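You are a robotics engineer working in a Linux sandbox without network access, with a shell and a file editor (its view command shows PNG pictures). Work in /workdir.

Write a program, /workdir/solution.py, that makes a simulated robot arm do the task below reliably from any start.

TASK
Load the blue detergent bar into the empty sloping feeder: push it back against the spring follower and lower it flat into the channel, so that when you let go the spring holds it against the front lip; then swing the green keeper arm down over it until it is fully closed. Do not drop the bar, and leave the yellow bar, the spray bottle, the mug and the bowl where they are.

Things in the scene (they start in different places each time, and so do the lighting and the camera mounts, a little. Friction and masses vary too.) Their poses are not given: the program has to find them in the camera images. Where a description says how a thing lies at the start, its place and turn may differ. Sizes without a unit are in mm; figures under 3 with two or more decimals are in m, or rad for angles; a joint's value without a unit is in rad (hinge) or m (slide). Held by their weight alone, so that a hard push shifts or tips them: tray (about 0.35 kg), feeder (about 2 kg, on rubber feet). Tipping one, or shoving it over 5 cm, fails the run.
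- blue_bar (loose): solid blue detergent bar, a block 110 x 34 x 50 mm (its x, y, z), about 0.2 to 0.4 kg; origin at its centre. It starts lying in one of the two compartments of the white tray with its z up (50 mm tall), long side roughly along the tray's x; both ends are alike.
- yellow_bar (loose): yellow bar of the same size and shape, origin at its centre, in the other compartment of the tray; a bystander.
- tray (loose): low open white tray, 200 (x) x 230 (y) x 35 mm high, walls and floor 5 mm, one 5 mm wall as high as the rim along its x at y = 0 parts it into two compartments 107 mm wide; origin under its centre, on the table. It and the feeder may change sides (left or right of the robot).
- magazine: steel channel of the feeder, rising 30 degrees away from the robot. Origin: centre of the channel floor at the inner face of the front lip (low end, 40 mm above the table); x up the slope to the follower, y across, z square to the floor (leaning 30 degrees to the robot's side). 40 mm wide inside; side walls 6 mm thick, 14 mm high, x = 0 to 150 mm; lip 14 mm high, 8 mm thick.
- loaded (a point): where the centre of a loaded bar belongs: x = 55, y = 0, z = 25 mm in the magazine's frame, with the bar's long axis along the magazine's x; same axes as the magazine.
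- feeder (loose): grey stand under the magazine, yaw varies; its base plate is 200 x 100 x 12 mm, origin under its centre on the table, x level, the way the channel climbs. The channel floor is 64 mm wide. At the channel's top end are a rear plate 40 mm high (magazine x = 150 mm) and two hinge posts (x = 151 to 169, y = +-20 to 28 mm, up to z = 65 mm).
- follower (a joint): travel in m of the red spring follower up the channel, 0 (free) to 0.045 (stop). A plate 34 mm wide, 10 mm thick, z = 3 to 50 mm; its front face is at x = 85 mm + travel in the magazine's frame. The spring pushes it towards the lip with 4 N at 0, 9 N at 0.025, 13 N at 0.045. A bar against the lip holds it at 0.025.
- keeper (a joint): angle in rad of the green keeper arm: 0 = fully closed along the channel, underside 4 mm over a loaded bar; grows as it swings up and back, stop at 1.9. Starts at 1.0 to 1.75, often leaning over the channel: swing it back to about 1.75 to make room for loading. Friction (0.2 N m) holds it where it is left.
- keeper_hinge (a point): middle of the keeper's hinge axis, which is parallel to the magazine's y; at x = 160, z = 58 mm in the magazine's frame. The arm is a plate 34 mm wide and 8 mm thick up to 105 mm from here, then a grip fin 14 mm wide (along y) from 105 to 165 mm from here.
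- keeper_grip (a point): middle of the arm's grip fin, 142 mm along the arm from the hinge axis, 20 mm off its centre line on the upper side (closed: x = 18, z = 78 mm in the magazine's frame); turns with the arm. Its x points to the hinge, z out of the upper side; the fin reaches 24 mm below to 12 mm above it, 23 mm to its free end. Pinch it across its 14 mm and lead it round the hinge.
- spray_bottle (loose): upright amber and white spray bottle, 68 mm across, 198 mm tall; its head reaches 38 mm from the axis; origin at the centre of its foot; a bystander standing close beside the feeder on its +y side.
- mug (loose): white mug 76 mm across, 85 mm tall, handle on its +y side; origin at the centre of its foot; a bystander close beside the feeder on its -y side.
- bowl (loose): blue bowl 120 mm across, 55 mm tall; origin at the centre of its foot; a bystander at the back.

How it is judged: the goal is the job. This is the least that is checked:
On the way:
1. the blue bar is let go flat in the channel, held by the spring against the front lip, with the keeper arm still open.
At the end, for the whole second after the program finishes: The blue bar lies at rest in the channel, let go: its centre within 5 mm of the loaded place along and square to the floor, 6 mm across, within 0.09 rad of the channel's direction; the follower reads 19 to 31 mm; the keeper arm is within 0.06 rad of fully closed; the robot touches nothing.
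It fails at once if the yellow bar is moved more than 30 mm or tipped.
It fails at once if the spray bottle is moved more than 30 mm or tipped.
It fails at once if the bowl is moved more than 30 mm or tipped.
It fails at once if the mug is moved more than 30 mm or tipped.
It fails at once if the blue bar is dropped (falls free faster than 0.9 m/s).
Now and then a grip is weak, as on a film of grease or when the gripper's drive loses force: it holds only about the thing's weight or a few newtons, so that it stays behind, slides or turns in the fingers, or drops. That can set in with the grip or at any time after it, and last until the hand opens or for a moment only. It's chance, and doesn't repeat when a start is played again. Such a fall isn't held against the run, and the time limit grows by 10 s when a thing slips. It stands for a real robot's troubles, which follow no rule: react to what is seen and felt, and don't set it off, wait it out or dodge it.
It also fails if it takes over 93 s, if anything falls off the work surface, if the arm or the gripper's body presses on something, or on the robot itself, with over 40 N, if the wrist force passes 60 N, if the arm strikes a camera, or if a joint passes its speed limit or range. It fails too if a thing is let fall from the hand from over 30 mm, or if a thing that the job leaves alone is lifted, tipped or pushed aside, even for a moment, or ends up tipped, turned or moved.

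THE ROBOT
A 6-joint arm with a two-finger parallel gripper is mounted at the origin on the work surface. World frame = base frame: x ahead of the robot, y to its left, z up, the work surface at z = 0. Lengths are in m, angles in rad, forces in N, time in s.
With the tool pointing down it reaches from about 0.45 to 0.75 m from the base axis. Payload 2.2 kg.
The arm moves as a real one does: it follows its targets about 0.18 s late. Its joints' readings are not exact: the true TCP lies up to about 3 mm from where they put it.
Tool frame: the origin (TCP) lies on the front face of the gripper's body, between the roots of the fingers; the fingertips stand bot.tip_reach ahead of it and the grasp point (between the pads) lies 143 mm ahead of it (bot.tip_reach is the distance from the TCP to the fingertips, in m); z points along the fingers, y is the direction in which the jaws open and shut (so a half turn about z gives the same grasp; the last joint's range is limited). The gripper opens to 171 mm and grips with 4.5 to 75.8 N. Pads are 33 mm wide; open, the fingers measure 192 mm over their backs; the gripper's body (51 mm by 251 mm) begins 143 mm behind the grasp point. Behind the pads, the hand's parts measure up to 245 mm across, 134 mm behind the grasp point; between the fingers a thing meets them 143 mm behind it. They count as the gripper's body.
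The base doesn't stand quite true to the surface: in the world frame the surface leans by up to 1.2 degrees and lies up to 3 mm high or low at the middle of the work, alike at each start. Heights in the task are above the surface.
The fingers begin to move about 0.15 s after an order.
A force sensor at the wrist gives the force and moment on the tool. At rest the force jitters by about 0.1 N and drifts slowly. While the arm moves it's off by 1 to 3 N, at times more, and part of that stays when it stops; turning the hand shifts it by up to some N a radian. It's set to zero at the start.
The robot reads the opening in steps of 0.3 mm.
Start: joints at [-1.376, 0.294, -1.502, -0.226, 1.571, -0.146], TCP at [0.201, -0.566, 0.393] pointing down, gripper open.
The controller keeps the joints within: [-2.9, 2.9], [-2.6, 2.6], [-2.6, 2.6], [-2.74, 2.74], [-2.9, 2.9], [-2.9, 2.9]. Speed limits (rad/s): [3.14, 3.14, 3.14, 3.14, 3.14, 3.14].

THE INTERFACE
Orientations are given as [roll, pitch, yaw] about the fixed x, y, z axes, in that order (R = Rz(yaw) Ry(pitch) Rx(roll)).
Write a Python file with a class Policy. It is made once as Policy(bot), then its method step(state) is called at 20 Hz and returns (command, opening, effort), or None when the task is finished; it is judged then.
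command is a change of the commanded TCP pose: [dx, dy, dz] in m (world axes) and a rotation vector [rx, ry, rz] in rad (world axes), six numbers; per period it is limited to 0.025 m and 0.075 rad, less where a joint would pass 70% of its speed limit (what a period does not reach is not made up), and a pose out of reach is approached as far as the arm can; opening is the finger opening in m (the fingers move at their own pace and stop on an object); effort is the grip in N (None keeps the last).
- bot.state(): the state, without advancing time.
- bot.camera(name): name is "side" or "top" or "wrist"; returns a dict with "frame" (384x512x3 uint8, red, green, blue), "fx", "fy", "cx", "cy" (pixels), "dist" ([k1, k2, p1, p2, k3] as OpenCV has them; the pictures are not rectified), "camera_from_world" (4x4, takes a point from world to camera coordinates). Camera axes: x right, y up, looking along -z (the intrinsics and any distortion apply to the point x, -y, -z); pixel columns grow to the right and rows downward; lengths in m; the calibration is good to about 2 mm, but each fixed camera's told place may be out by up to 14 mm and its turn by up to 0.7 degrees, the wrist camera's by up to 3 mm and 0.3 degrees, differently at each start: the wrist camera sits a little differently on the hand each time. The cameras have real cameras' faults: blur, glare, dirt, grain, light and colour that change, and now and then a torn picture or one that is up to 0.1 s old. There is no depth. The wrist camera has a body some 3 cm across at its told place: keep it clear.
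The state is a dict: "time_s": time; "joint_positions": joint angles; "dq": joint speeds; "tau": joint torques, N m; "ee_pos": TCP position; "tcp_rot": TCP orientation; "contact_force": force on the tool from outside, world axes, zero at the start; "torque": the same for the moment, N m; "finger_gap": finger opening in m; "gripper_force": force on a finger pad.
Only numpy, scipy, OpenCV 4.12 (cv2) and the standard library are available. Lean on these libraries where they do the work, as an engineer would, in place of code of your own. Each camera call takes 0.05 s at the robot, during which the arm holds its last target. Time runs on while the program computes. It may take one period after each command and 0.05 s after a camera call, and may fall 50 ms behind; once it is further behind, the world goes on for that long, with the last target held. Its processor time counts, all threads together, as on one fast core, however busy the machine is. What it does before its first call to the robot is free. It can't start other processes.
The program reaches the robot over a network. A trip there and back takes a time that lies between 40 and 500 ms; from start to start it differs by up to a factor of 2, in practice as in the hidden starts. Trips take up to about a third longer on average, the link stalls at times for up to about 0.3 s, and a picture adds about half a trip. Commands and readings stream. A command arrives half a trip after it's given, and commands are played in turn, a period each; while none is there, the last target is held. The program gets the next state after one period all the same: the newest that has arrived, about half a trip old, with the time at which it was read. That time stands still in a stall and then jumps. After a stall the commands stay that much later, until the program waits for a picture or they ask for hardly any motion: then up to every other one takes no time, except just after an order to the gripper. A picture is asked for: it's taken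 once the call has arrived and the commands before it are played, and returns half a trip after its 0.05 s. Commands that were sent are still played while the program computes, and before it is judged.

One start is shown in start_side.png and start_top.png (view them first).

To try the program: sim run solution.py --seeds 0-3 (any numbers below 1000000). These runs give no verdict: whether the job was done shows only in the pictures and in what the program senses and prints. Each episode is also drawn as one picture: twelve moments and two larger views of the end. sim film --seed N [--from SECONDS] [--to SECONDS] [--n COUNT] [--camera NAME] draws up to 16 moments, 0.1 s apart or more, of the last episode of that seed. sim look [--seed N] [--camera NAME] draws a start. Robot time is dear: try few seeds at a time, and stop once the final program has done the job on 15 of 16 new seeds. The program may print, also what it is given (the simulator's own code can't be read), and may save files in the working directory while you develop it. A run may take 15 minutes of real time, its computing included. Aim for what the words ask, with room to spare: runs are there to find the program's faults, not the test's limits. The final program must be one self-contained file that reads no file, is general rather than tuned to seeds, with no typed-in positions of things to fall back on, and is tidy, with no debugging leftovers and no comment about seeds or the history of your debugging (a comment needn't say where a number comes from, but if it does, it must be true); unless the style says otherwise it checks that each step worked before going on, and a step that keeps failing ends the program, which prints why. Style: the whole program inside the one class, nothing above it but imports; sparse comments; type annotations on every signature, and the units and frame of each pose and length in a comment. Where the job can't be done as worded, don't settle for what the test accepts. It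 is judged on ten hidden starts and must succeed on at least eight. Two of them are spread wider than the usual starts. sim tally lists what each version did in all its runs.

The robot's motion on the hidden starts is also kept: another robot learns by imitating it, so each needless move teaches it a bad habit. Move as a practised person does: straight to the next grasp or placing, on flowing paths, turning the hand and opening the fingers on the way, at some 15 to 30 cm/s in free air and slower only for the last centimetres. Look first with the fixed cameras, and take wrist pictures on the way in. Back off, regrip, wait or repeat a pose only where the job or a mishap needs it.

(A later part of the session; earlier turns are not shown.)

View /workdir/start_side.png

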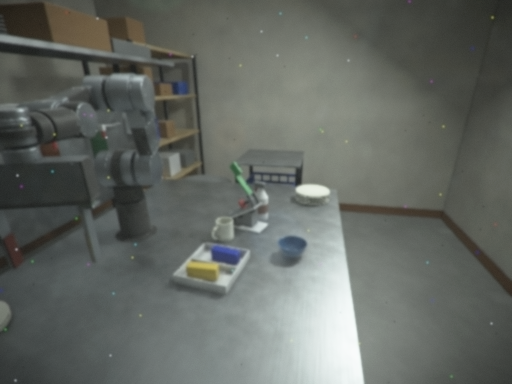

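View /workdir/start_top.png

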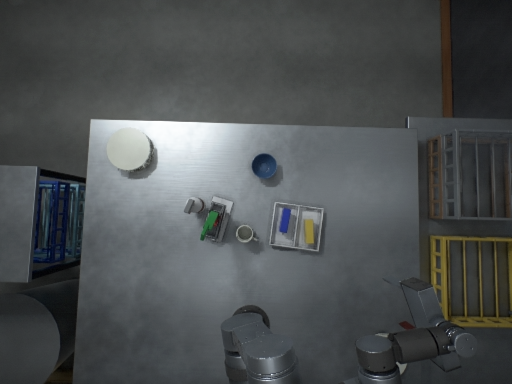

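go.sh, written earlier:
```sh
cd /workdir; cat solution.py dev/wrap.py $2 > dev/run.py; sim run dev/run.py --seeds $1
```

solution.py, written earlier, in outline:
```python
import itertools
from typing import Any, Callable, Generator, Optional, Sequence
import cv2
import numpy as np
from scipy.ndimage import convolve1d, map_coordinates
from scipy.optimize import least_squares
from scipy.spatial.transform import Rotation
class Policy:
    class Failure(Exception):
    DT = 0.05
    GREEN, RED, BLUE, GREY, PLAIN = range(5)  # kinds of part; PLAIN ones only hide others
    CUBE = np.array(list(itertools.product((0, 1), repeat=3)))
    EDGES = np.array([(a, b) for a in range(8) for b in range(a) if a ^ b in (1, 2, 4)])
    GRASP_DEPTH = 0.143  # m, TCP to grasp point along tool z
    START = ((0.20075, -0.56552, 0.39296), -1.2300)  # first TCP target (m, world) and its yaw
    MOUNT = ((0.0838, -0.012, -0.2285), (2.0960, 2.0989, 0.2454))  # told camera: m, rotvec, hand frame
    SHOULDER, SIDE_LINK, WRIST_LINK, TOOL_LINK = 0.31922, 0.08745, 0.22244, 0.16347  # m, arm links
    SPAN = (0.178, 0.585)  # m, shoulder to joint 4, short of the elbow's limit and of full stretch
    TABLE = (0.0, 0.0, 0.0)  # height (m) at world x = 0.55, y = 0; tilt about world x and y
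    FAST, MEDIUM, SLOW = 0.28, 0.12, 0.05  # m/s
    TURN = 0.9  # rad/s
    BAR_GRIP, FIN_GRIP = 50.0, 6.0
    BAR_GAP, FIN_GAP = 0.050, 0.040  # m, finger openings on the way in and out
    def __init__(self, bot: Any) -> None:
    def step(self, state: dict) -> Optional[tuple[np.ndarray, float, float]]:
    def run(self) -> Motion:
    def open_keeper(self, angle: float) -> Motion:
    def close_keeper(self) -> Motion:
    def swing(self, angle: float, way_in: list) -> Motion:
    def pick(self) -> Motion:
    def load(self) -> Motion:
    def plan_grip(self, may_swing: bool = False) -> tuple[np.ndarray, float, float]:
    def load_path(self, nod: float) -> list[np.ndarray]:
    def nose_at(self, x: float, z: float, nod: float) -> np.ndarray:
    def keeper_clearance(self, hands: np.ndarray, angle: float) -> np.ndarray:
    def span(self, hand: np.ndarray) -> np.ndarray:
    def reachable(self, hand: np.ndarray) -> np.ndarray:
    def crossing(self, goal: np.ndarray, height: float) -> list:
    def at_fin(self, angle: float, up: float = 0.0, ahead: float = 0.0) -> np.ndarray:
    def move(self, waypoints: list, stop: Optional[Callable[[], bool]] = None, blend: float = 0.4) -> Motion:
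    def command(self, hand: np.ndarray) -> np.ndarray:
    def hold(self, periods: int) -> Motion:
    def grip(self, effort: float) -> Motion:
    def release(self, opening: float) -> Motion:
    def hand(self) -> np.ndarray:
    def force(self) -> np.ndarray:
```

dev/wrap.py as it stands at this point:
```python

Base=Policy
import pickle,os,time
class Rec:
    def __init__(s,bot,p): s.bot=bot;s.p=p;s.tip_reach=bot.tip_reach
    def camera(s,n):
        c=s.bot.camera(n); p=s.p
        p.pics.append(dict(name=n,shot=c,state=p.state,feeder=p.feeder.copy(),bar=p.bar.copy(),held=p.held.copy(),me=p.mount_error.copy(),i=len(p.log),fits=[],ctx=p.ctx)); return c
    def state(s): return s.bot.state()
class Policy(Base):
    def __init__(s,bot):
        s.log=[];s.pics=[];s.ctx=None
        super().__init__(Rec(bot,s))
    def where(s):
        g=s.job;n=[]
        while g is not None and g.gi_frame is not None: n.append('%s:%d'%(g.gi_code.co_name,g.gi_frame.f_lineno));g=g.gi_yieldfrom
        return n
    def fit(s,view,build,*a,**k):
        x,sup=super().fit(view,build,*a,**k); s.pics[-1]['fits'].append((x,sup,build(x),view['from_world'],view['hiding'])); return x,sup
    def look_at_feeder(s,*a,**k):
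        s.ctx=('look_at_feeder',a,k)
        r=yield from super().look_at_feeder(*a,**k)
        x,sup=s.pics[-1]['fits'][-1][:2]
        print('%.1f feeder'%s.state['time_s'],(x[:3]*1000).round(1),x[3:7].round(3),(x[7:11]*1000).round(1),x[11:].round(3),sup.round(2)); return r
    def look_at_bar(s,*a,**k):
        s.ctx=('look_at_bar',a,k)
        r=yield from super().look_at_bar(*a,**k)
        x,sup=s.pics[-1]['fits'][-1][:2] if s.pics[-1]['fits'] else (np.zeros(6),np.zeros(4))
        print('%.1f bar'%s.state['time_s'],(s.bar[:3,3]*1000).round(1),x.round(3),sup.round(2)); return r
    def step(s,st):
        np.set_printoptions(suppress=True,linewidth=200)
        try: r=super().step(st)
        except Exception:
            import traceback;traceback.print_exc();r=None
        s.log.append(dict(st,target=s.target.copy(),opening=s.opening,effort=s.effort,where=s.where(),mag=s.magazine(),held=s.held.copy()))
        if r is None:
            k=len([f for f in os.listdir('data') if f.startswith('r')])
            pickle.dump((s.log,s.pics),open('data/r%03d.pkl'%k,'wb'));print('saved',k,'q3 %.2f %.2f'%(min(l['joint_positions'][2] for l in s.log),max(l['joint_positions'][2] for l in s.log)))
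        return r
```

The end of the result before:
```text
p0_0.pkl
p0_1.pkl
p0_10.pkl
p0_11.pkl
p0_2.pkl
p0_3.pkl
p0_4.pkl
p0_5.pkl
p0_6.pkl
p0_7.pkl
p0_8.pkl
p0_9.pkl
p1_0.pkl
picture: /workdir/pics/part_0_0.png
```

```bash
cd /workdir; python3 - <<'E'
s=open('dev/wrap.py').read()
s=s.replace("s.log=[];s.pics=[];s.ctx=None","s.log=[];s.pics=[];s.ctx=None;s.np=0;s.k=len([f for f in os.listdir('data') if f.startswith('r')]);s.f=open('data/r%03d.pkl'%s.k,'wb',buffering=0);print('log',s.k)")
s=s[:s.index("        if r is None:\n            k=")]+"""        s.f.write(pickle.dumps((s.log[-1],s.pics[s.np:])));s.np=len(s.pics)
        if r is None: print('q3 %.2f %.2f'%(min(l['joint_positions'][2] for l in s.log),max(l['joint_positions'][2] for l in s.log)))
        return r
"""
open('dev/wrap.py','w').write(s)
E
cat > dev/lg.py <<'E'
import sys,pickle,numpy as np,cv2
sys.path.insert(0,'.')
from solution import Policy
from scipy.spatial.transform import Rotation as R
np.set_printoptions(suppress=True,linewidth=220)
def load(k):
    L=[];P=[]
    with open('data/r%03d.pkl'%k,'rb') as f:
        while True:
            try:l,p=pickle.load(f)
            except Exception:break
            L.append(l);P+=p
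    return L,P
def hand(l):
    T=np.eye(4);T[:3,:3]=R.from_euler('xyz',l['tcp_rot']).as_matrix();T[:3,3]=l['ee_pos']+T[:3,2]*.143;return T
f=lambda v,w=6,p=1:' '.join('%*.*f'%(w,p,x) for x in v)
if __name__=='__main__':
    L,P=load(int(sys.argv[1]));a,b=map(float,sys.argv[2:4]);n=int(sys.argv[4]) if len(sys.argv)>4 else 1
    for l in [l for l in L if a<=l['time_s']<=b][::n]:
        Mi=np.linalg.inv(l['mag']);H=Mi@hand(l);T=Mi@l['target']
        print('%5.2f'%l['time_s'],'T',f(T[:3,3]*1e3),'H',f(H[:3,3]*1e3),'dr',f(R.from_matrix(H[:3,:3]@T[:3,:3].T).as_rotvec()*1e3,4,0),'F',f(Mi[:3,:3]@l['contact_force'],5),'M',f(Mi[:3,:3]@l['torque'],5,2),'g %.1f %.1f'%(l['finger_gap']*1e3,l['gripper_force']),*l['where'][-2:])
E
sh dev/go.sh 0; python3 dev/lg.py 0 3 30 2
```

```text
seed 0: stopped at 25.64 s: the force at the wrist passed 60 N (25.64 s, 0.11 s of it while the program computed)
  peaks (forces smoothed over 0.04 s; joint_speed as a share of its limit): {'wrist_N': 63.39, 'joint_speed': 0.69}
  printed:
    log 0
    3.2 feeder [ 488.4 -130.9   -4.6] [-0.011 -0.018 -0.338  1.515] [0. 0. 0. 0.] [0. 0. 0.] [1.   0.   0.   0.88]
    7.6 feeder [ 489.2 -131.1   -3.1] [-0.011 -0.012 -0.341  1.741] [0. 0. 0. 0.] [0. 0. 0.] [0.73 0.89 0.   0.94]
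    10.1 bar [622.1 209.   23.5] [-0.    -0.    -0.007 -0.006  0.    -0.01 ] [0.   0.   0.73 0.  ]
    15.3 feeder [ 488.9 -131.8   -2.1] [-0.007 -0.01  -0.339  1.764] [ 0.  -1.6  0.8 -1.6] [-0.    -0.006  0.   ] [0.91 0.84 0.95 0.68]
    20.6 feeder [ 490.  -130.5   -2.9] [-0.004 -0.003 -0.351  1.728] [23.5 -0.2  0.1  0.7] [-0.    -0.001  0.001] [0.73 0.75 1.   0.84]
seed 0 drawn, picture: /workdir/pics/film_15_0.png
1 run
 3.02 T  213.5    0.0  260.8 H  207.1  -11.4  262.7 dr    4    3    2 F   0.0   0.1   0.3 M  0.16  0.34 -0.04 g 40.0 0.0 look_at_feeder:397 hold:274
 3.12 T  213.5    0.0  260.8 H  209.9   -3.9  261.4 dr    2    2    2 F  -0.3   0.6  -0.4 M  0.10  0.34 -0.04 g 40.0 0.0 look_at_feeder:397 hold:274
 3.40 T  218.5   -1.7  261.2 H  218.1   -2.5  261.8 dr   -0    0   -1 F  -0.6  -0.4   0.4 M  0.03  0.39 -0.02 g 40.0 0.0 swing:110 move:263
 3.50 T  215.8   -1.5  258.7 H  218.3   -2.3  261.6 dr   -1    2   -2 F  -0.7  -0.2   0.3 M  0.03  0.37 -0.01 g 40.0 0.0 swing:110 move:263
 3.60 T  209.9   -1.1  252.9 H  218.5   -2.1  261.6 dr   -1    7   -5 F  -1.2  -0.3   0.0 M  0.02  0.40 -0.02 g 40.0 0.0 swing:110 move:263
 3.70 T  201.9   -0.6  244.9 H  218.9   -2.0  261.0 dr   -2    9   -8 F   0.3  -0.3   1.1 M  0.04  0.33 -0.02 g 40.0 0.0 swing:110 move:263
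 3.80 T  194.0   -0.2  235.9 H  215.0   -1.7  257.2 dr   -2   14   -9 F   0.2  -0.5   0.5 M  0.02  0.35 -0.01 g 40.0 0.0 swing:110 move:263
 3.90 T  187.1   -0.0  226.3 H  209.0   -1.3  251.5 dr   -2   12   -8 F  -0.3  -0.5  -0.1 M  0.03  0.37 -0.02 g 40.0 0.0 swing:110 move:263
 4.00 T  180.9   -0.0  216.2 H  201.7   -0.8  244.1 dr   -1    8   -5 F  -1.1   0.0   0.7 M  0.04  0.41 -0.01 g 40.0 0.0 swing:110 move:263
 4.10 T  175.9    0.0  207.5 H  194.1   -0.4  235.4 dr   -1    4   -3 F  -0.4  -0.5   0.2 M  0.03  0.43 -0.02 g 40.0 0.0 swing:110 move:263
 4.19 T  173.0    0.0  202.5 H  187.8   -0.2  227.1 dr   -0    2   -1 F  -0.6  -0.8  -0.1 M  0.01  0.47 -0.01 g 40.0 0.0 swing:110 move:263
 4.30 T  172.1    0.0  201.0 H  181.6   -0.1  217.2 dr   -0   -0   -1 F  -0.3  -0.4   0.0 M  0.02  0.41 -0.02 g 40.0 0.0 swing:110 move:263
 4.40 T  172.1    0.0  200.9 H  176.0   -0.0  208.8 dr   -0    1   -1 F  -1.4  -0.2  -0.2 M  0.03  0.43 -0.01 g 40.0 0.0 swing:111 grip:282
 4.50 T  172.1    0.0  200.9 H  173.0   -0.0  203.8 dr   -0    2   -0 F  -0.8  -0.3  -0.5 M  0.04  0.42 -0.02 g 40.0 0.0 swing:111 grip:282
 4.59 T  172.1    0.0  200.9 H  172.5   -0.0  202.1 dr   -0    0   -0 F  -0.6  -0.2  -0.2 M  0.02  0.42 -0.01 g 40.0 0.0 swing:111 grip:282
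 4.70 T  172.1    0.0  200.9 H  172.6   -0.1  201.6 dr   -0   -1    0 F  -0.6  -0.3   0.4 M  0.04  0.41 -0.03 g 35.5 0.0 swing:111 grip:282
 4.80 T  172.1    0.0  200.9 H  172.4   -0.1  201.3 dr   -0   -1    0 F  -0.7  -0.3   0.1 M  0.03  0.42 -0.01 g 24.1 0.0 swing:111 grip:282
 4.89 T  172.1    0.0  200.9 H  172.2    0.1  201.1 dr    0   -1    0 F  -0.6   0.9   1.4 M  0.22  0.57 -0.02 g 14.1 6.1 swing:111 grip:282
 4.98 T  172.9    0.0  200.8 H  172.2    0.1  201.1 dr    0   -1    0 F  -1.1   0.5   2.1 M  0.16  0.72 -0.01 g 14.1 6.0 swing:114 move:263
 5.09 T  176.9    0.0  200.2 H  172.2    0.1  201.1 dr    0   -1    0 F  -1.1   0.5   2.8 M  0.14  0.80 -0.01 g 14.1 6.0 swing:114 move:263
 5.19 T  184.0    0.0  199.2 H  172.2    0.1  201.0 dr    0   -1    0 F  -1.8   0.3   5.6 M  0.16  1.23 -0.01 g 14.1 6.0 swing:114 move:263
 5.30 T  191.1    0.0  197.9 H  173.4    0.1  200.8 dr    0   -1    1 F  -2.5   0.7   7.0 M  0.20  1.57 -0.02 g 14.1 6.0 swing:114 move:263
 5.39 T  196.4    0.0  196.6 H  176.7    0.1  200.2 dr    0   -1    1 F  -3.0   0.8   6.4 M  0.19  1.53 -0.03 g 14.1 6.0 swing:114 move:263
 5.50 T  201.1    0.0  195.3 H  183.1    0.1  199.0 dr    0   -0    0 F  -2.5   0.3   5.6 M  0.20  1.38 -0.03 g 14.1 6.0 swing:114 move:263
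 5.60 T  205.0    0.0  194.1 H  189.4    0.1  197.5 dr    1    0    0 F  -1.9   0.9   5.3 M  0.25  1.28 -0.04 g 14.1 6.0 swing:114 move:263
 5.70 T  207.1    0.0  193.4 H  194.9    0.1  196.1 dr    1    1    0 F  -1.7   0.7   4.6 M  0.26  1.22 -0.05 g 14.1 6.0 swing:114 move:263
 5.80 T  207.7    0.0  193.2 H  199.5    0.1  194.8 dr    1    1    0 F  -1.7   1.1   3.9 M  0.29  1.17 -0.05 g 14.1 6.0 swing:114 move:263
 5.88 T  207.7    0.0  193.2 H  202.6    0.1  193.8 dr    1    1   -0 F  -1.3   0.8   3.6 M  0.29  1.12 -0.05 g 14.1 6.0 swing:115 hold:274
 6.00 T  207.7    0.0  193.2 H  205.2    0.1  193.0 dr    0    1   -0 F  -1.6   1.5   2.8 M  0.31  1.09 -0.07 g 14.1 6.0 swing:115 hold:274
 6.10 T  207.7    0.0  193.2 H  206.0    0.1  192.7 dr    0    2   -0 F  -2.4   1.5   2.0 M  0.33  1.13 -0.08 g 14.1 6.0 swing:117 release:294
 6.20 T  207.7    0.0  193.2 H  206.3    0.1  192.6 dr    0    2   -0 F  -2.7   1.4   1.1 M  0.33  1.13 -0.07 g 14.1 6.0 swing:117 release:294
 6.30 T  207.7    0.0  193.2 H  206.4    0.1  192.6 dr    0    2   -0 F  -2.7   1.0  -0.5 M  0.31  0.76 -0.09 g 14.1 0.5 swing:117 release:294
 6.40 T  207.7    0.0  193.3 H  207.7   -0.7  193.3 dr   -2   -1    0 F  -0.2  -0.3   0.5 M  0.04  0.39 -0.02 g 22.8 0.0 open_keeper:87 move:263
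 6.50 T  207.2    0.0  195.1 H  207.5   -0.8  193.2 dr   -2   -0   -0 F  -0.6  -0.6   0.1 M -0.01  0.41  0.01 g 34.8 0.0 open_keeper:87 move:263
 6.59 T  205.6    0.0  200.9 H  207.7   -0.5  193.3 dr   -1   -1   -0 F  -0.5   0.0   0.3 M  0.06  0.40 -0.03 g 39.3 0.0 open_keeper:87 move:263
 6.69 T  203.0    0.0  210.7 H  207.4   -0.4  193.2 dr   -1   -0   -0 F  -0.2   0.2  -0.0 M  0.07  0.40 -0.01 g 40.0 0.0 open_keeper:87 move:263
 6.80 T  198.9    0.0  222.4 H  206.2   -0.2  195.0 dr   -0    2   -0 F  -0.7  -0.5  -0.6 M  0.02  0.38 -0.00 g 40.0 0.0 open_keeper:87 move:263
 6.90 T  189.9    0.0  235.3 H  204.6    0.2  200.9 dr    0    2    0 F  -0.1  -0.4   0.4 M  0.04  0.37 -0.01 g 40.0 0.0 open_keeper:87 move:263
 6.99 T  174.2    0.0  249.3 H  202.8    0.2  209.7 dr    0    0    0 F   0.0  -0.3  -0.3 M  0.03  0.37 -0.01 g 40.0 0.0 open_keeper:87 move:263
 7.08 T  158.2    0.0  261.0 H  199.6    0.1  220.3 dr   -0   -2    0 F   0.5  -0.1   0.1 M  0.05  0.32 -0.01 g 40.0 0.0 open_keeper:87 move:263
 7.20 T  149.4    0.0  267.0 H  189.6   -0.0  235.2 dr   -0   -2    0 F   0.2  -0.2   0.2 M  0.04  0.33 -0.01 g 40.0 0.0 open_keeper:87 move:263
 7.30 T  147.3    0.0  268.5 H  176.1    0.0  248.8 dr   -0   -3    1 F  -0.6  -0.5   0.1 M  0.03  0.43 -0.02 g 40.0 0.0 open_keeper:87 move:263
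 7.39 T  147.3    0.0  268.5 H  164.2    0.2  259.8 dr   -0   -6    1 F  -1.1   0.0   2.0 M  0.02  0.52 -0.02 g 40.0 0.0 look_at_feeder:397 hold:274
 7.50 T  147.3    0.0  268.5 H  155.0    0.3  267.6 dr   -1   -8    1 F  -1.3   0.0   1.3 M  0.04  0.53 -0.03 g 40.0 0.0 look_at_feeder:397 hold:274
 7.59 T  144.1   -0.4  268.6 H  147.9   -0.5  269.6 dr   -0   -7    1 F  -0.8  -0.1   0.6 M  0.04  0.46 -0.02 g 40.0 0.0 pick:122 move:263
 7.88 T  144.4    3.8  268.4 H  143.8   -0.8  268.0 dr    0    1   -0 F  -0.5   0.1   0.0 M  0.03  0.39 -0.03 g 40.0 0.0 pick:122 move:263
 7.97 T  145.4   17.8  267.7 H  143.8   -0.8  268.1 dr   -0   -0   -1 F  -0.5  -0.2   0.1 M  0.03  0.41 -0.03 g 40.0 0.0 pick:122 move:263
 8.07 T  146.3   41.1  265.3 H  143.6    0.5  268.2 dr   -3   -7   -7 F  -0.5  -0.6  -0.0 M -0.04  0.40  0.00 g 45.2 0.0 pick:122 move:263
 8.18 T  146.0   68.1  260.2 H  143.4    7.2  267.9 dr   -9  -22  -20 F  -1.3  -1.1   0.5 M -0.07  0.45  0.01 g 49.3 0.0 pick:122 move:263
 8.27 T  144.4   95.0  253.0 H  144.7   19.7  267.2 dr  -17  -46  -38 F  -0.4  -1.5   0.4 M -0.10  0.42  0.04 g 50.0 0.0 pick:122 move:263
 8.37 T  142.4  121.8  245.1 H  145.9   40.6  264.8 dr  -22  -69  -53 F  -0.9  -2.1   0.4 M -0.04  0.42  0.01 g 50.0 0.0 pick:122 move:263
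 8.47 T  140.3  148.5  237.1 H  146.0   67.8  259.7 dr  -25  -80  -61 F  -0.8  -1.0   1.4 M  0.01  0.36 -0.01 g 50.0 0.0 pick:122 move:263
 8.57 T  138.3  175.3  229.1 H  144.4   94.1  252.6 dr  -26  -84  -65 F  -0.8  -0.7  -0.6 M  0.01  0.34 -0.00 g 50.0 0.0 pick:122 move:263
 8.68 T  136.2  202.1  221.2 H  142.4  120.7  244.7 dr  -26  -85  -67 F  -0.3  -0.9  -0.5 M  0.01  0.28  0.00 g 50.0 0.0 pick:122 move:263
 8.77 T  134.2  228.8  213.2 H  140.4  145.2  237.3 dr  -28  -87  -69 F   0.4   0.0  -0.5 M  0.01  0.23 -0.00 g 50.0 0.0 pick:122 move:263
 8.88 T  132.1  255.6  205.3 H  138.1  173.8  228.5 dr  -28  -85  -67 F  -1.3  -0.6  -0.4 M  0.02  0.18 -0.01 g 50.0 0.0 pick:122 move:263
 8.97 T  129.9  282.0  197.0 H  136.1  198.4  221.0 dr  -29  -86  -68 F  -0.1  -1.6   1.2 M  0.02  0.13 -0.01 g 50.0 0.0 pick:122 move:263
 9.07 T  125.8  305.7  186.3 H  133.7  227.3  212.1 dr  -27  -78  -62 F  -0.3  -1.0   0.7 M  0.03  0.09 -0.00 g 50.0 0.0 pick:122 move:263
 9.17 T  118.1  323.5  170.4 H  131.8  251.8  204.5 dr  -23  -65  -52 F  -0.3  -0.5  -0.0 M  0.04  0.04 -0.01 g 50.0 0.0 pick:122 move:263
 9.28 T  106.8  335.8  149.5 H  129.2  280.1  194.7 dr  -14  -41  -32 F   0.3   0.0   0.9 M  0.08 -0.02 -0.04 g 50.0 0.0 pick:122 move:263
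 9.37 T   94.3  345.9  126.7 H  125.3  301.4  184.0 dr   -7  -22  -17 F   0.2   0.4   1.2 M  0.12 -0.07 -0.06 g 50.0 0.0 pick:122 move:263
 9.45 T   81.8  355.8  104.2 H  118.5  316.9  170.9 dr   -4   -9   -8 F   0.7   0.4   1.6 M  0.11 -0.08 -0.06 g 50.0 0.0 pick:122 move:263
 9.57 T   71.3  364.1   85.3 H  105.0  334.2  146.3 dr   -2    1   -1 F   0.6   0.7  -0.1 M  0.15 -0.13 -0.08 g 50.0 0.0 pick:122 move:263
 9.68 T   65.2  368.9   74.3 H   93.3  342.3  128.5 dr   -4    7    3 F  -0.8  -1.1  -0.4 M -0.00 -0.03 -0.00 g 50.0 0.0 pick:122 move:263
 9.78 T   63.4  370.4   71.1 H   87.0  351.7  112.4 dr   -1    1    1 F   0.7  -0.0   1.4 M  0.06 -0.11 -0.03 g 50.0 0.0 pick:122 move:263
 9.88 T   63.3  370.4   70.9 H   74.6  359.4   93.1 dr   -2    5    2 F  -1.1  -0.1  -0.0 M  0.08 -0.11 -0.04 g 50.0 0.0 look_at_bar:377 hold:274
 9.97 T   63.3  370.4   70.9 H   64.1  364.6   77.9 dr   -5   10    4 F  -2.5   0.1  -0.7 M  0.11 -0.10 -0.05 g 50.0 0.0 look_at_bar:377 hold:274
10.07 T   63.2  370.4   70.8 H   60.5  367.8   71.2 dr   -4    9    4 F  -1.7   0.3  -1.0 M  0.07 -0.07 -0.05 g 50.0 0.0 pick:126 move:263
10.33 T   61.7  370.2   68.7 H   63.4  370.2   70.9 dr    0   -0    0 F  -0.7  -0.5  -0.1 M  0.03 -0.05 -0.02 g 50.0 0.0 pick:126 move:263
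10.44 T   56.7  369.3   62.1 H   63.5  370.4   70.9 dr    3   -1    1 F  -0.5  -0.2   0.6 M  0.05 -0.09 -0.02 g 50.0 0.0 pick:126 move:263
10.53 T   48.2  367.9   50.8 H   63.5  370.5   70.7 dr    6   -1    3 F  -0.4  -0.5   0.6 M  0.04 -0.05 -0.02 g 50.0 0.0 pick:126 move:263
10.62 T   38.6  366.3   38.0 H   62.7  370.7   68.7 dr   10   -3    4 F   0.7  -0.4   1.3 M  0.06 -0.08 -0.03 g 50.0 0.0 pick:126 move:263
10.74 T   30.6  365.2   26.8 H   56.0  369.8   60.3 dr   10   -2    5 F   0.7  -0.6   1.0 M  0.06 -0.07 -0.03 g 50.0 0.0 pick:126 move:263
10.84 T   24.7  364.8   17.8 H   46.5  367.9   49.4 dr    7    2    5 F  -1.2  -1.0  -0.4 M  0.04 -0.06 -0.02 g 50.0 0.0 pick:126 move:263
10.93 T   20.1  364.8   10.3 H   39.9  367.1   40.5 dr    5    1    3 F  -0.3  -0.9   0.0 M  0.05 -0.07 -0.03 g 50.0 0.0 pick:126 move:263
11.04 T   16.0  364.8    3.5 H   30.5  365.8   28.1 dr    2    2    2 F  -0.2  -0.8   0.1 M  0.05 -0.06 -0.03 g 50.0 0.0 pick:126 move:263
11.14 T   12.9  364.8   -1.7 H   24.1  365.2   19.0 dr    1    3    2 F  -1.3  -0.7   0.6 M  0.06 -0.06 -0.02 g 50.0 0.0 pick:126 move:263
11.23 T   11.5  364.9   -4.1 H   20.2  365.3   11.9 dr    1    1    1 F  -0.9   0.0   0.5 M  0.06 -0.07 -0.02 g 50.0 0.0 pick:126 move:263
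11.34 T   11.2  364.9   -4.6 H   16.2  365.1    4.6 dr    0    0    0 F  -0.9  -0.2   0.2 M  0.06 -0.08 -0.02 g 50.0 0.0 pick:126 move:263
11.43 T   11.2  364.9   -4.6 H   13.3  364.8    0.1 dr   -0    1    0 F  -0.9  -0.9  -0.9 M  0.06 -0.08 -0.01 g 50.0 0.0 pick:127 grip:282
11.53 T   11.2  364.9   -4.6 H   11.5  364.7   -3.0 dr   -0    1    0 F  -0.9  -0.5  -0.1 M  0.07 -0.07 -0.03 g 50.0 0.0 pick:127 grip:282
11.64 T   11.2  364.9   -4.6 H   11.5  365.0   -4.0 dr    0   -0   -0 F  -0.4  -0.5   0.7 M  0.06 -0.06 -0.02 g 50.0 0.0 pick:127 grip:282
11.74 T   11.2  364.9   -4.6 H   11.6  365.1   -4.2 dr    1   -1   -0 F  -0.3  -0.4   0.4 M  0.06 -0.08 -0.02 g 46.6 0.0 pick:127 grip:282
11.84 T   11.2  364.9   -4.6 H   11.4  365.1   -4.3 dr    1   -1   -0 F   0.9  -2.0   0.1 M  0.36 -0.20 -0.19 g 35.2 1.7 pick:127 grip:282
11.93 T   11.3  364.9   -4.4 H   11.3  365.4   -4.3 dr    1   -1   -1 F  -0.2   0.4   2.1 M  0.13  0.25 -0.11 g 33.8 50.0 load:135 move:263
12.03 T   12.6  364.9   -2.2 H   11.3  365.5   -4.3 dr    1   -1   -1 F  -0.1   0.3   2.5 M  0.10  0.28 -0.10 g 33.8 50.0 load:135 move:263
12.14 T   16.9  364.8    5.0 H   11.3  365.4   -4.3 dr    1   -1   -1 F  -0.1   0.3   3.8 M  0.11  0.51 -0.10 g 33.8 50.0 load:135 move:263
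12.24 T   24.2  364.7   17.2 H   11.3  365.4   -4.3 dr    1   -1   -1 F   0.5   1.8   1.0 M  0.50 -0.15 -0.34 g 33.8 50.0 load:135 move:263
12.34 T   32.9  364.3   31.9 H    9.9  363.0   -3.2 dr   -4    4    2 F  -2.0  -0.1  -2.9 M  0.08 -0.23 -0.04 g 33.8 50.0 load:135 move:263
12.44 T   42.8  362.1   49.0 H   11.4  361.7    3.0 dr   -7   10    4 F  -4.6  -0.6  -3.6 M  0.02 -0.08  0.00 g 33.8 50.0 load:135 move:263
12.54 T   54.2  357.1   69.6 H   22.3  363.3   15.8 dr   -3    2    1 F  -1.6   0.5  -2.1 M  0.09 -0.24 -0.06 g 33.8 50.0 load:135 move:263
12.63 T   66.9  350.1   92.7 H   31.1  363.3   29.2 dr   -2    0    0 F  -2.2   0.2  -1.9 M  0.13 -0.18 -0.08 g 33.8 50.0 load:135 move:263
12.74 T   79.8  342.7  116.3 H   40.3  360.6   47.0 dr   -3    3    1 F  -2.5  -0.3  -2.8 M  0.13 -0.16 -0.08 g 33.8 50.0 load:135 move:263
12.84 T   92.7  335.3  140.1 H   51.6  356.2   67.0 dr   -2    3    1 F  -3.1  -0.1  -2.4 M  0.12 -0.15 -0.06 g 33.8 50.0 load:135 move:263
12.93 T  105.5  327.8  163.7 H   63.5  350.7   87.7 dr   -2    2    1 F  -2.1  -0.4  -2.8 M  0.11 -0.16 -0.06 g 33.8 50.0 load:135 move:263
13.03 T  117.1  318.7  185.6 H   76.8  343.8  111.2 dr   -0    3    2 F  -1.5  -0.6  -2.3 M  0.08 -0.16 -0.05 g 33.8 50.0 load:135 move:263
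13.13 T  124.1  303.9  201.5 H   89.8  336.6  134.8 dr    3   13   10 F  -1.8  -0.5  -2.1 M  0.06 -0.16 -0.04 g 33.8 50.0 load:135 move:263
13.24 T  124.9  281.6  209.3 H  103.8  328.4  160.3 dr   10   33   25 F  -2.4   0.1  -2.6 M  0.11 -0.14 -0.06 g 33.8 50.0 load:135 move:263
13.34 T  122.0  254.8  212.1 H  115.7  318.9  181.7 dr   20   54   43 F  -0.5   0.8  -1.6 M  0.19 -0.15 -0.11 g 33.8 50.0 load:135 move:263
13.44 T  118.3  227.1  214.1 H  123.9  304.3  198.0 dr   27   69   57 F  -0.8   1.9  -0.3 M  0.24 -0.19 -0.15 g 33.8 50.0 load:135 move:263
13.53 T  114.7  199.4  216.1 H  125.6  284.8  207.0 dr   30   81   66 F  -2.0   1.6  -1.8 M  0.16 -0.09 -0.10 g 33.8 50.0 load:135 move:263
< truncated lines 113-122 >
...ve:263
14.64 T   37.7   12.6  141.3 H   73.0   33.3  191.9 dr   -2   -9    1 F  -2.0  -0.8  -2.6 M -0.01  0.57 -0.01 g 33.8 50.0 load:135 move:263
14.74 T   28.3    6.6  127.3 H   62.8   26.2  176.6 dr   -2   -9    0 F  -2.2  -0.7  -2.6 M  0.01  0.59 -0.02 g 33.8 50.0 load:135 move:263
14.83 T   21.9    2.5  117.7 H   53.7   20.0  162.5 dr   -2   -9    0 F  -2.9  -0.4  -2.6 M  0.03  0.58 -0.02 g 33.8 50.0 load:135 move:263
14.93 T   19.3    0.8  113.8 H   43.8   13.4  147.3 dr   -2   -9    0 F  -2.2  -0.5  -2.9 M  0.02  0.56 -0.02 g 33.8 50.0 load:135 move:263
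15.04 T   18.9    0.6  113.2 H   33.2    7.1  132.3 dr   -3   -6   -0 F  -3.1  -1.0  -3.0 M -0.00  0.60 -0.01 g 33.8 50.0 load:135 move:263
15.13 T   18.9    0.6  113.2 H   26.3    3.2  123.1 dr   -3   -4   -0 F  -3.7  -0.8  -3.3 M -0.02  0.64 -0.00 g 33.8 50.0 look_at_feeder:397 hold:274
15.23 T   18.9    0.6  113.2 H   22.7    1.0  117.9 dr   -3   -3   -0 F  -2.6  -0.5  -3.6 M -0.00  0.61 -0.01 g 33.8 50.0 look_at_feeder:397 hold:274
15.52 T   18.2    1.8  112.0 H   19.4    1.8  113.7 dr   -1   -4    0 F  -2.4  -0.6  -2.4 M  0.02  0.58 -0.01 g 33.8 50.0 load:141 move:263
15.62 T   20.0    1.6  108.8 H   18.7    1.8  113.1 dr   -1   -4    0 F  -1.5  -0.3  -2.7 M  0.02  0.56 -0.02 g 33.8 50.0 load:141 move:263
15.72 T   24.2    1.1  101.7 H   18.3    1.8  112.7 dr   -2   -5    0 F  -1.7   0.0  -2.5 M  0.03  0.55 -0.02 g 33.8 50.0 load:141 move:263
15.81 T   29.8    0.5   92.6 H   17.8    1.9  111.4 dr   -2   -4    0 F  -2.8  -0.2  -2.1 M  0.04  0.69 -0.02 g 33.8 50.0 load:141 move:263
15.92 T   35.2    0.0   85.2 H   20.4    1.5  107.5 dr   -3    4    0 F  -2.4   0.3  -2.3 M  0.04  0.64 -0.03 g 33.8 50.0 load:141 move:263
16.02 T   40.1   -0.2   80.8 H   24.9    0.8  100.8 dr   -3   22   -0 F  -2.2  -0.6  -2.2 M  0.02  0.57 -0.02 g 33.8 50.0 load:141 move:263
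16.12 T   44.5   -0.2   78.1 H   29.5    0.2   92.6 dr   -2   46   -0 F  -1.6  -0.2  -2.8 M  0.02  0.54  0.00 g 33.8 50.0 load:141 move:263
16.22 T   48.9   -0.2   75.8 H   34.4   -0.2   85.7 dr   -1   62   -0 F  -1.8  -0.5  -3.1 M  0.02  0.52 -0.00 g 33.8 50.0 load:141 move:263
16.32 T   53.3   -0.2   73.4 H   37.5   -0.4   80.5 dr   -1   74    0 F  -8.2  -0.1   2.0 M  0.03  2.43  0.00 g 33.8 50.0 load:141 move:263
16.40 T   57.7   -0.2   71.1 H   41.5   -0.4   77.7 dr   -1   81    0 F  -8.1  -0.8   3.9 M  0.04  2.57 -0.02 g 33.8 50.0 load:141 move:263
16.51 T   61.8   -0.2   68.6 H   46.2   -0.4   74.6 dr   -1   81    0 F  -9.2   0.3   4.2 M  0.09  2.95 -0.01 g 33.8 50.0 load:141 move:263
16.62 T   64.5   -0.2   65.4 H   50.0   -0.5   71.7 dr   -1   84    0 F -10.6  -0.5   4.3 M  0.04  3.24  0.00 g 33.8 50.0 load:141 move:263
16.70 T   65.0   -0.2   61.3 H   53.3   -0.5   70.0 dr   -1   94    1 F -11.5   0.1   5.3 M  0.07  3.47  0.01 g 33.8 50.0 load:141 move:263
16.80 T   64.1   -0.2   56.7 H   57.5   -0.5   67.7 dr   -1   97    1 F -11.5   0.1   5.5 M  0.07  3.71 -0.01 g 33.8 50.0 load:141 move:263
16.92 T   63.3   -0.2   52.5 H   61.1   -0.5   64.2 dr   -1   87    1 F -12.3  -0.2   5.3 M  0.08  3.87 -0.00 g 33.8 50.0 load:141 move:263
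17.02 T   62.9   -0.2   48.9 H   62.4   -0.6   60.2 dr   -1   69    1 F -12.4  -0.1   5.7 M  0.08  3.92  0.01 g 33.8 50.0 load:141 move:263
17.12 T   62.8   -0.2   46.0 H   61.8   -0.6   55.4 dr   -1   46    0 F -12.0   0.1   4.6 M  0.07  3.77  0.03 g 33.8 50.0 load:141 move:263
17.22 T   62.8   -0.2   43.9 H   60.2   -0.6   50.5 dr   -1   28    0 F -12.2  -0.2   2.9 M  0.09  3.70  0.05 g 33.8 50.0 load:141 move:263
17.31 T   62.8   -0.2   43.0 H   59.2   -0.5   46.9 dr   -0   18    0 F -12.0  -0.3   2.8 M  0.09  3.58  0.06 g 33.8 50.0 load:141 move:263
17.41 T   62.8   -0.2   42.9 H   58.3   -0.4   43.8 dr   -0   14    0 F -12.3  -0.2   2.3 M  0.11  3.75  0.08 g 33.8 50.0 load:141 move:263
17.51 T   62.8   -0.2   42.9 H   58.7   -0.4   41.8 dr   -0   11    1 F -12.4  -0.2   2.4 M  0.16  3.78  0.09 g 33.8 50.0 load:143 hold:274
17.62 T   62.8   -0.2   42.8 H   58.9   -0.5   40.6 dr   -0   10    1 F -12.6   0.2   2.5 M  0.17  3.87  0.11 g 33.8 50.0 load:145 move:263
17.72 T   62.8   -0.2   42.2 H   59.0   -0.5   40.2 dr   -0    9    1 F -13.0   0.4   3.2 M  0.19  3.94  0.10 g 33.8 50.0 load:145 move:263
17.82 T   62.8   -0.2   41.5 H   59.1   -0.5   40.1 dr   -0    9    1 F -13.3   0.2   4.2 M  0.19  4.09  0.12 g 33.8 50.0 load:145 move:263
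17.91 T   62.8   -0.2   40.8 H   59.1   -0.5   40.0 dr   -0    9    1 F -14.2   0.4   5.7 M  0.22  4.34  0.10 g 33.8 50.0 load:145 move:263
18.00 T   62.8   -0.2   40.8 H   59.1   -0.5   39.8 dr   -0    8    1 F -16.2   0.6  11.4 M  0.26  5.05  0.09 g 33.8 50.0 load:147 hold:274
18.12 T   62.8   -0.2   40.8 H   59.5   -0.6   39.4 dr   -0    7    1 F -15.3   0.8  12.8 M  0.30  4.91  0.08 g 33.8 50.0 load:147 hold:274
18.21 T   62.8   -0.2   40.8 H   59.9   -0.6   39.1 dr   -0    6    1 F -16.4   0.7  15.7 M  0.34  5.13  0.07 g 33.8 50.0 load:147 hold:274
18.31 T   62.7   -0.2   40.8 H   60.0   -0.6   39.0 dr   -0    6    1 F -16.3   0.6  17.0 M  0.33  5.19  0.06 g 33.8 50.0 load:148 move:263
18.38 T   61.8   -0.2   41.0 H   60.1   -0.6   38.9 dr   -1    6    1 F -16.4   0.7  17.0 M  0.32  5.21  0.07 g 33.8 50.0 load:148 move:263
18.52 T   60.1   -0.2   41.3 H   60.1   -0.6   38.9 dr   -1    5    1 F -16.3   0.6  16.8 M  0.35  5.22  0.05 g 33.8 50.0 load:148 move:263
18.60 T   58.5   -0.2   41.6 H   60.1   -0.6   38.9 dr   -1    5    1 F -16.5   0.6  16.9 M  0.34  5.26  0.05 g 33.8 50.0 load:148 move:263
18.71 T   57.9   -0.2   41.8 H   60.1   -0.6   38.9 dr   -1    5    1 F -15.9   0.7  14.5 M  0.33  5.16  0.06 g 33.8 50.0 load:148 move:263
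18.81 T   57.8   -0.2   41.8 H   59.9   -0.6   39.1 dr   -0    3    1 F  -8.7   0.4   2.7 M  0.16  3.17  0.06 g 33.8 50.0 load:148 move:263
18.92 T   57.8   -0.2   41.8 H   58.7   -0.6   39.2 dr   -1    3    1 F  -6.9   0.1  -1.1 M  0.05  2.69  0.09 g 33.8 50.0 load:149 release:294
19.01 T   57.8   -0.2   41.8 H   57.4   -0.6   39.2 dr   -1    4    1 F  -7.5  -0.3  -1.7 M  0.05  2.70  0.08 g 33.8 50.0 load:149 release:294
19.11 T   57.8   -0.2   41.8 H   57.0   -0.6   39.2 dr   -0    4    1 F  -5.2  -0.4  -5.8 M -0.00  2.09  0.12 g 33.8 50.0 load:149 release:294
19.21 T   57.8   -0.2   41.9 H   60.9   -0.5   41.5 dr   -0   -7    1 F   1.2   0.1   1.9 M  0.06  0.60 -0.01 g 40.7 0.0 load:152 move:263
19.32 T   58.0   -0.2   43.7 H   59.5   -0.4   41.6 dr   -0   -5    0 F  -0.4  -0.3   0.3 M  0.02  0.77 -0.01 g 49.0 0.0 load:152 move:263
19.42 T   58.4   -0.2   49.8 H   58.6   -0.3   41.6 dr   -0   -3    0 F  -0.6  -0.4  -0.1 M  0.02  0.80 -0.02 g 50.0 0.0 load:152 move:263
19.52 T   59.3   -0.2   62.1 H   58.1   -0.3   41.9 dr    0  -11    0 F  -0.3  -0.2  -0.1 M  0.03  0.78 -0.02 g 50.0 0.0 load:152 move:263
19.62 T   61.1   -0.3   81.4 H   57.4   -0.3   43.8 dr    0  -40   -0 F  -0.4   0.1  -0.7 M  0.03  0.79 -0.01 g 50.0 0.0 load:152 move:263
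19.72 T   65.5   -0.3  105.6 H   56.8   -0.3   49.2 dr    0  -83   -1 F  -1.1  -0.5  -0.6 M  0.03  0.81 -0.02 g 50.0 0.0 load:152 move:263
19.82 T   74.8   -0.2  130.8 H   55.9   -0.2   59.4 dr    2 -114   -2 F  -1.4  -0.8  -0.8 M  0.04  0.83 -0.01 g 50.0 0.0 load:152 move:263
19.92 T   88.4   -0.2  154.8 H   58.1   -0.3   75.6 dr    2 -126   -2 F  -0.9  -0.7  -0.3 M  0.04  0.76 -0.02 g 50.0 0.0 load:152 move:263
20.01 T  103.1   -0.1  177.5 H   62.5   -0.6   92.8 dr    2 -131   -2 F  -1.5  -0.0  -0.5 M  0.04  0.74 -0.01 g 50.0 0.0 load:152 move:263
20.10 T  114.8   -0.0  195.5 H   69.2   -0.6  110.1 dr    2 -127   -2 F  -0.5  -1.2  -0.7 M  0.02  0.68 -0.01 g 50.0 0.0 load:152 move:263
20.21 T  121.0   -0.0  205.0 H   80.6   -0.5  131.7 dr    2 -105   -1 F  -1.4  -0.6   0.5 M  0.02  0.62 -0.01 g 50.0 0.0 load:152 move:263
20.32 T  122.6   -0.0  207.4 H   95.8   -0.5  155.2 dr    1  -78   -1 F   0.3   0.2   0.1 M  0.04  0.50 -0.01 g 50.0 0.0 load:152 move:263
20.42 T  122.6   -0.0  207.5 H  108.0   -0.5  174.1 dr    1  -57   -0 F   0.9   0.1   1.2 M  0.03  0.40 -0.03 g 50.0 0.0 look_at_feeder:397 hold:274
20.52 T  122.6   -0.0  207.5 H  114.2   -0.4  185.6 dr    0  -42   -0 F   0.3  -0.6   1.7 M  0.04  0.40 -0.01 g 50.0 0.0 look_at_feeder:397 hold:274
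20.60 T  121.1   -1.6  209.4 H  113.7   -1.8  191.4 dr    1  -33   -1 F   0.3  -0.1   0.6 M  0.02  0.41 -0.02 g 50.0 0.0 swing:110 move:263
20.90 T  122.9   -1.5  209.8 H  115.4   -1.8  194.0 dr    1  -25   -0 F  -0.5  -0.3   0.1 M  0.01  0.43 -0.01 g 50.0 0.0 swing:110 move:263
21.00 T  128.7   -1.5  211.0 H  115.6   -1.7  193.9 dr    1  -25    0 F  -0.8  -0.4   0.2 M  0.02  0.44 -0.01 g 50.0 0.0 swing:110 move:263
21.11 T  138.7   -1.3  213.0 H  116.5   -1.7  194.1 dr    1  -25    1 F  -0.7  -0.2   0.1 M  0.04  0.49 -0.01 g 44.2 0.0 swing:110 move:263
21.19 T  150.4   -1.1  215.3 H  118.9   -1.6  194.6 dr    2  -26    2 F  -0.7  -0.2   0.2 M  0.03  0.49 -0.01 g 40.7 0.0 swing:110 move:263
21.30 T  162.1   -0.9  217.7 H  125.0   -1.5  195.8 dr    2  -26    3 F  -1.9   0.3   0.1 M  0.02  0.52 -0.03 g 40.0 0.0 swing:110 move:263
21.41 T  173.9   -0.7  220.1 H  135.0   -1.4  197.8 dr    2  -27    3 F  -0.9   0.6   0.4 M  0.03  0.47 -0.02 g 40.0 0.0 swing:110 move:263
21.51 T  185.6   -0.6  222.4 H  145.9   -1.3  199.9 dr    2  -27    3 F  -1.2  -0.0  -0.1 M  0.03  0.45 -0.03 g 40.0 0.0 swing:110 move:263
21.61 T  197.4   -0.4  224.8 H  157.3   -1.1  202.0 dr    2  -27    3 F  -0.9   0.2   0.1 M  0.03  0.43 -0.01 g 40.0 0.0 swing:110 move:263
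21.71 T  208.4   -0.2  226.6 H  168.9   -0.9  204.2 dr    2  -27    3 F  -0.9  -0.4   0.0 M  0.03  0.43 -0.02 g 40.0 0.0 swing:110 move:263
21.81 T  215.1   -0.1  225.4 H  180.5   -0.8  206.4 dr    2  -26    3 F  -0.4   0.1  -0.1 M  0.02  0.43 -0.01 g 40.0 0.0 swing:110 move:263
21.91 T  215.2   -0.0  219.4 H  192.1   -0.6  208.6 dr    2  -26    2 F   0.1  -0.3   1.0 M  0.04  0.42 -0.02 g 40.0 0.0 swing:110 move:263
22.01 T  210.6   -0.0  210.0 H  202.7   -0.5  209.9 dr    1  -27    1 F   0.2   0.3   0.9 M  0.04  0.37 -0.03 g 40.0 0.0 swing:110 move:263
22.09 T  205.7   -0.0  201.5 H  208.4   -0.4  208.8 dr    1  -28    1 F   0.9  -0.4   1.2 M  0.03  0.31 -0.01 g 40.0 0.0 swing:110 move:263
22.15 T  202.9   -0.0  196.6 H  209.2   -0.4  206.1 dr    0  -26    0 F   0.2  -0.1   0.7 M  0.04  0.35 -0.03 g 40.0 0.0 swing:110 move:263
22.15 T  202.0    0.0  195.2 H  209.2   -0.4  206.1 dr    0  -26    0 F   0.2  -0.1   0.7 M  0.04  0.35 -0.03 g 40.0 0.0 swing:110 move:263
22.41 T  202.0   -0.0  195.1 H  200.1   -0.1  187.5 dr    1  -19   -0 F  -1.5  -0.2  -1.4 M  0.03  0.48 -0.02 g 40.0 0.0 swing:111 grip:282
22.51 T  202.0   -0.0  195.1 H  201.3   -0.2  186.6 dr    0  -25   -0 F  -0.1  -0.1   0.9 M  0.04  0.41 -0.02 g 40.0 0.0 swing:111 grip:282
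22.61 T  202.0   -0.0  195.1 H  200.8   -0.2  184.4 dr   -0  -28    0 F  -0.6  -0.6   1.1 M  0.03  0.42 -0.01 g 40.0 0.0 swing:111 grip:282
22.71 T  202.0   -0.0  195.1 H  197.6   -0.1  180.9 dr    0  -24   -0 F  -0.7  -0.0  -0.6 M  0.03  0.45 -0.02 g 40.0 0.0 swing:111 grip:282
22.80 T  202.0   -0.0  195.1 H  197.6   -0.2  180.2 dr    0  -25   -0 F  -0.6   0.1  -0.1 M  0.04  0.44 -0.02 g 39.7 0.0 swing:111 grip:282
22.90 T  202.0   -0.0  195.1 H  198.1   -0.2  180.4 dr    0  -26   -0 F  -0.4   0.1   0.4 M  0.04  0.42 -0.01 g 31.0 0.0 swing:111 grip:282
23.00 T  202.0   -0.0  195.1 H  197.9   -0.2  180.2 dr    0  -26    0 F  -0.5  -0.2   0.4 M  0.04  0.43 -0.02 g 19.0 0.0 swing:111 grip:282
23.10 T  201.8    0.0  195.2 H  197.9    0.5  180.1 dr    2  -26    1 F  -0.5   1.0   0.7 M  0.36  0.44  0.04 g 14.1 6.0 swing:114 move:263
23.19 T  199.6    0.0  195.7 H  197.9    0.5  180.1 dr    2  -26    1 F  -0.7   0.9   1.4 M  0.35  0.55  0.03 g 14.1 6.0 swing:114 move:263
23.31 T  192.3    0.0  197.3 H  197.9    0.5  180.1 dr    2  -26    1 F  -0.8   1.3   2.1 M  0.45  0.64  0.01 g 14.1 6.0 swing:114 move:263
23.41 T  179.8    0.0  199.4 H  197.9    0.5  180.1 dr    1  -26    0 F  -0.6   1.4   2.4 M  0.50  0.61 -0.03 g 14.1 6.0 swing:114 move:263
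23.49 T  165.1    0.0  200.6 H  197.8    0.4  180.1 dr    1  -27    0 F   1.5   1.9   3.2 M  0.52  0.22 -0.01 g 14.1 6.0 swing:114 move:263
23.61 T  150.1   -0.0  200.4 H  194.9    0.4  180.9 dr    1  -28   -0 F   3.5   1.7   1.9 M  0.59 -0.45 -0.04 g 14.1 6.0 swing:114 move:263
23.71 T  135.3    0.0  198.6 H  187.0    0.3  182.5 dr    1  -28   -0 F   3.0   1.3   2.8 M  0.64 -0.39 -0.03 g 14.1 6.0 swing:114 move:263
23.81 T  120.8    0.0  195.2 H  175.2    0.2  184.2 dr    1  -27   -0 F   3.0   2.2   0.8 M  0.61 -0.37 -0.04 g 14.1 6.0 swing:114 move:263
23.90 T  106.7    0.0  190.4 H  162.5   -0.0  185.2 dr    0  -27    0 F   2.2   1.9   0.3 M  0.56 -0.34 -0.01 g 14.1 6.0 swing:114 move:263
24.00 T   93.1    0.0  184.1 H  148.0   -0.2  185.2 dr   -0  -27    0 F   1.8   1.0   0.2 M  0.51 -0.36  0.01 g 14.1 6.0 swing:114 move:263
24.06 T   80.3   -0.0  176.4 H  139.5   -0.3  184.5 dr   -1  -27    0 F   1.2   1.2  -0.7 M  0.47 -0.38  0.01 g 14.1 6.0 swing:114 move:263
24.06 T   68.4    0.0  167.5 H  139.5   -0.3  184.5 dr   -1  -27    0 F   1.2   1.2  -0.7 M  0.47 -0.38  0.01 g 14.1 6.0 swing:114 move:263
24.30 T   57.5   -0.0  157.3 H  105.4   -0.7  176.1 dr   -2  -28    0 F   2.5   0.6  -1.3 M  0.29 -0.61  0.08 g 14.1 6.0 swing:114 move:263
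24.39 T   47.7   -0.0  146.0 H   94.1   -0.9  171.5 dr   -2  -24    0 F   1.3  -0.1  -4.3 M  0.15 -0.93  0.12 g 14.1 6.0 swing:114 move:263
24.50 T   39.1    0.0  133.8 H   89.5   -0.9  169.0 dr   -2  -31    0 F   3.4  -0.2   0.7 M  0.24 -0.54  0.09 g 14.1 6.0 swing:114 move:263
24.59 T   31.8   -0.0  120.9 H   81.1   -1.0  163.9 dr   -3  -34    1 F   3.6   0.2   0.5 M  0.17 -0.65  0.12 g 14.1 6.0 swing:114 move:263
24.70 T   26.2    0.0  108.2 H   68.8   -1.2  154.6 dr   -3  -33    1 F   2.3  -0.5  -0.3 M  0.10 -0.62  0.14 g 14.1 6.0 swing:114 move:263
24.81 T   22.6    0.0   98.1 H   57.6   -1.3  143.8 dr   -3  -33    1 F   2.2  -0.6   0.3 M  0.05 -0.64  0.15 g 14.1 6.0 swing:114 move:263
24.91 T   20.6    0.0   91.2 H   48.3   -1.5  132.7 dr   -4  -34    1 F   2.7  -0.3   0.3 M  0.01 -0.69  0.17 g 14.1 6.0 swing:114 move:263
25.01 T   19.5    0.0   86.0 H   40.2   -1.6  120.6 dr   -4  -34    1 F   3.1  -1.7   0.3 M -0.02 -0.74  0.18 g 14.1 6.0 swing:114 move:263
25.10 T   18.6    0.0   81.1 H   33.9   -1.7  108.9 dr   -4  -34    1 F   3.5  -0.8   0.2 M -0.03 -0.89  0.19 g 14.1 6.0 swing:114 move:263
25.21 T   17.9    0.0   76.7 H   27.9   -1.8   95.7 dr   -4  -34    1 F   5.7  -1.1   0.2 M -0.01 -1.17  0.20 g 14.1 6.0 swing:114 move:263
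25.31 T   17.5    0.0   73.7 H   24.2   -1.8   85.8 dr   -4  -34    1 F   5.7  -0.6   0.5 M  0.05 -1.30  0.18 g 14.1 6.0 swing:114 move:263
25.40 T   17.3    0.0   72.5 H   22.2   -1.9   79.1 dr   -3  -34    1 F   5.4  -0.3   0.8 M  0.11 -1.22  0.16 g 14.1 6.0 swing:114 move:263
25.50 T   17.3    0.0   72.3 H   20.7   -1.9   73.4 dr   -3  -35    0 F   6.4  -0.1   1.0 M  0.11 -1.41  0.14 g 14.1 6.0 swing:114 move:263
```

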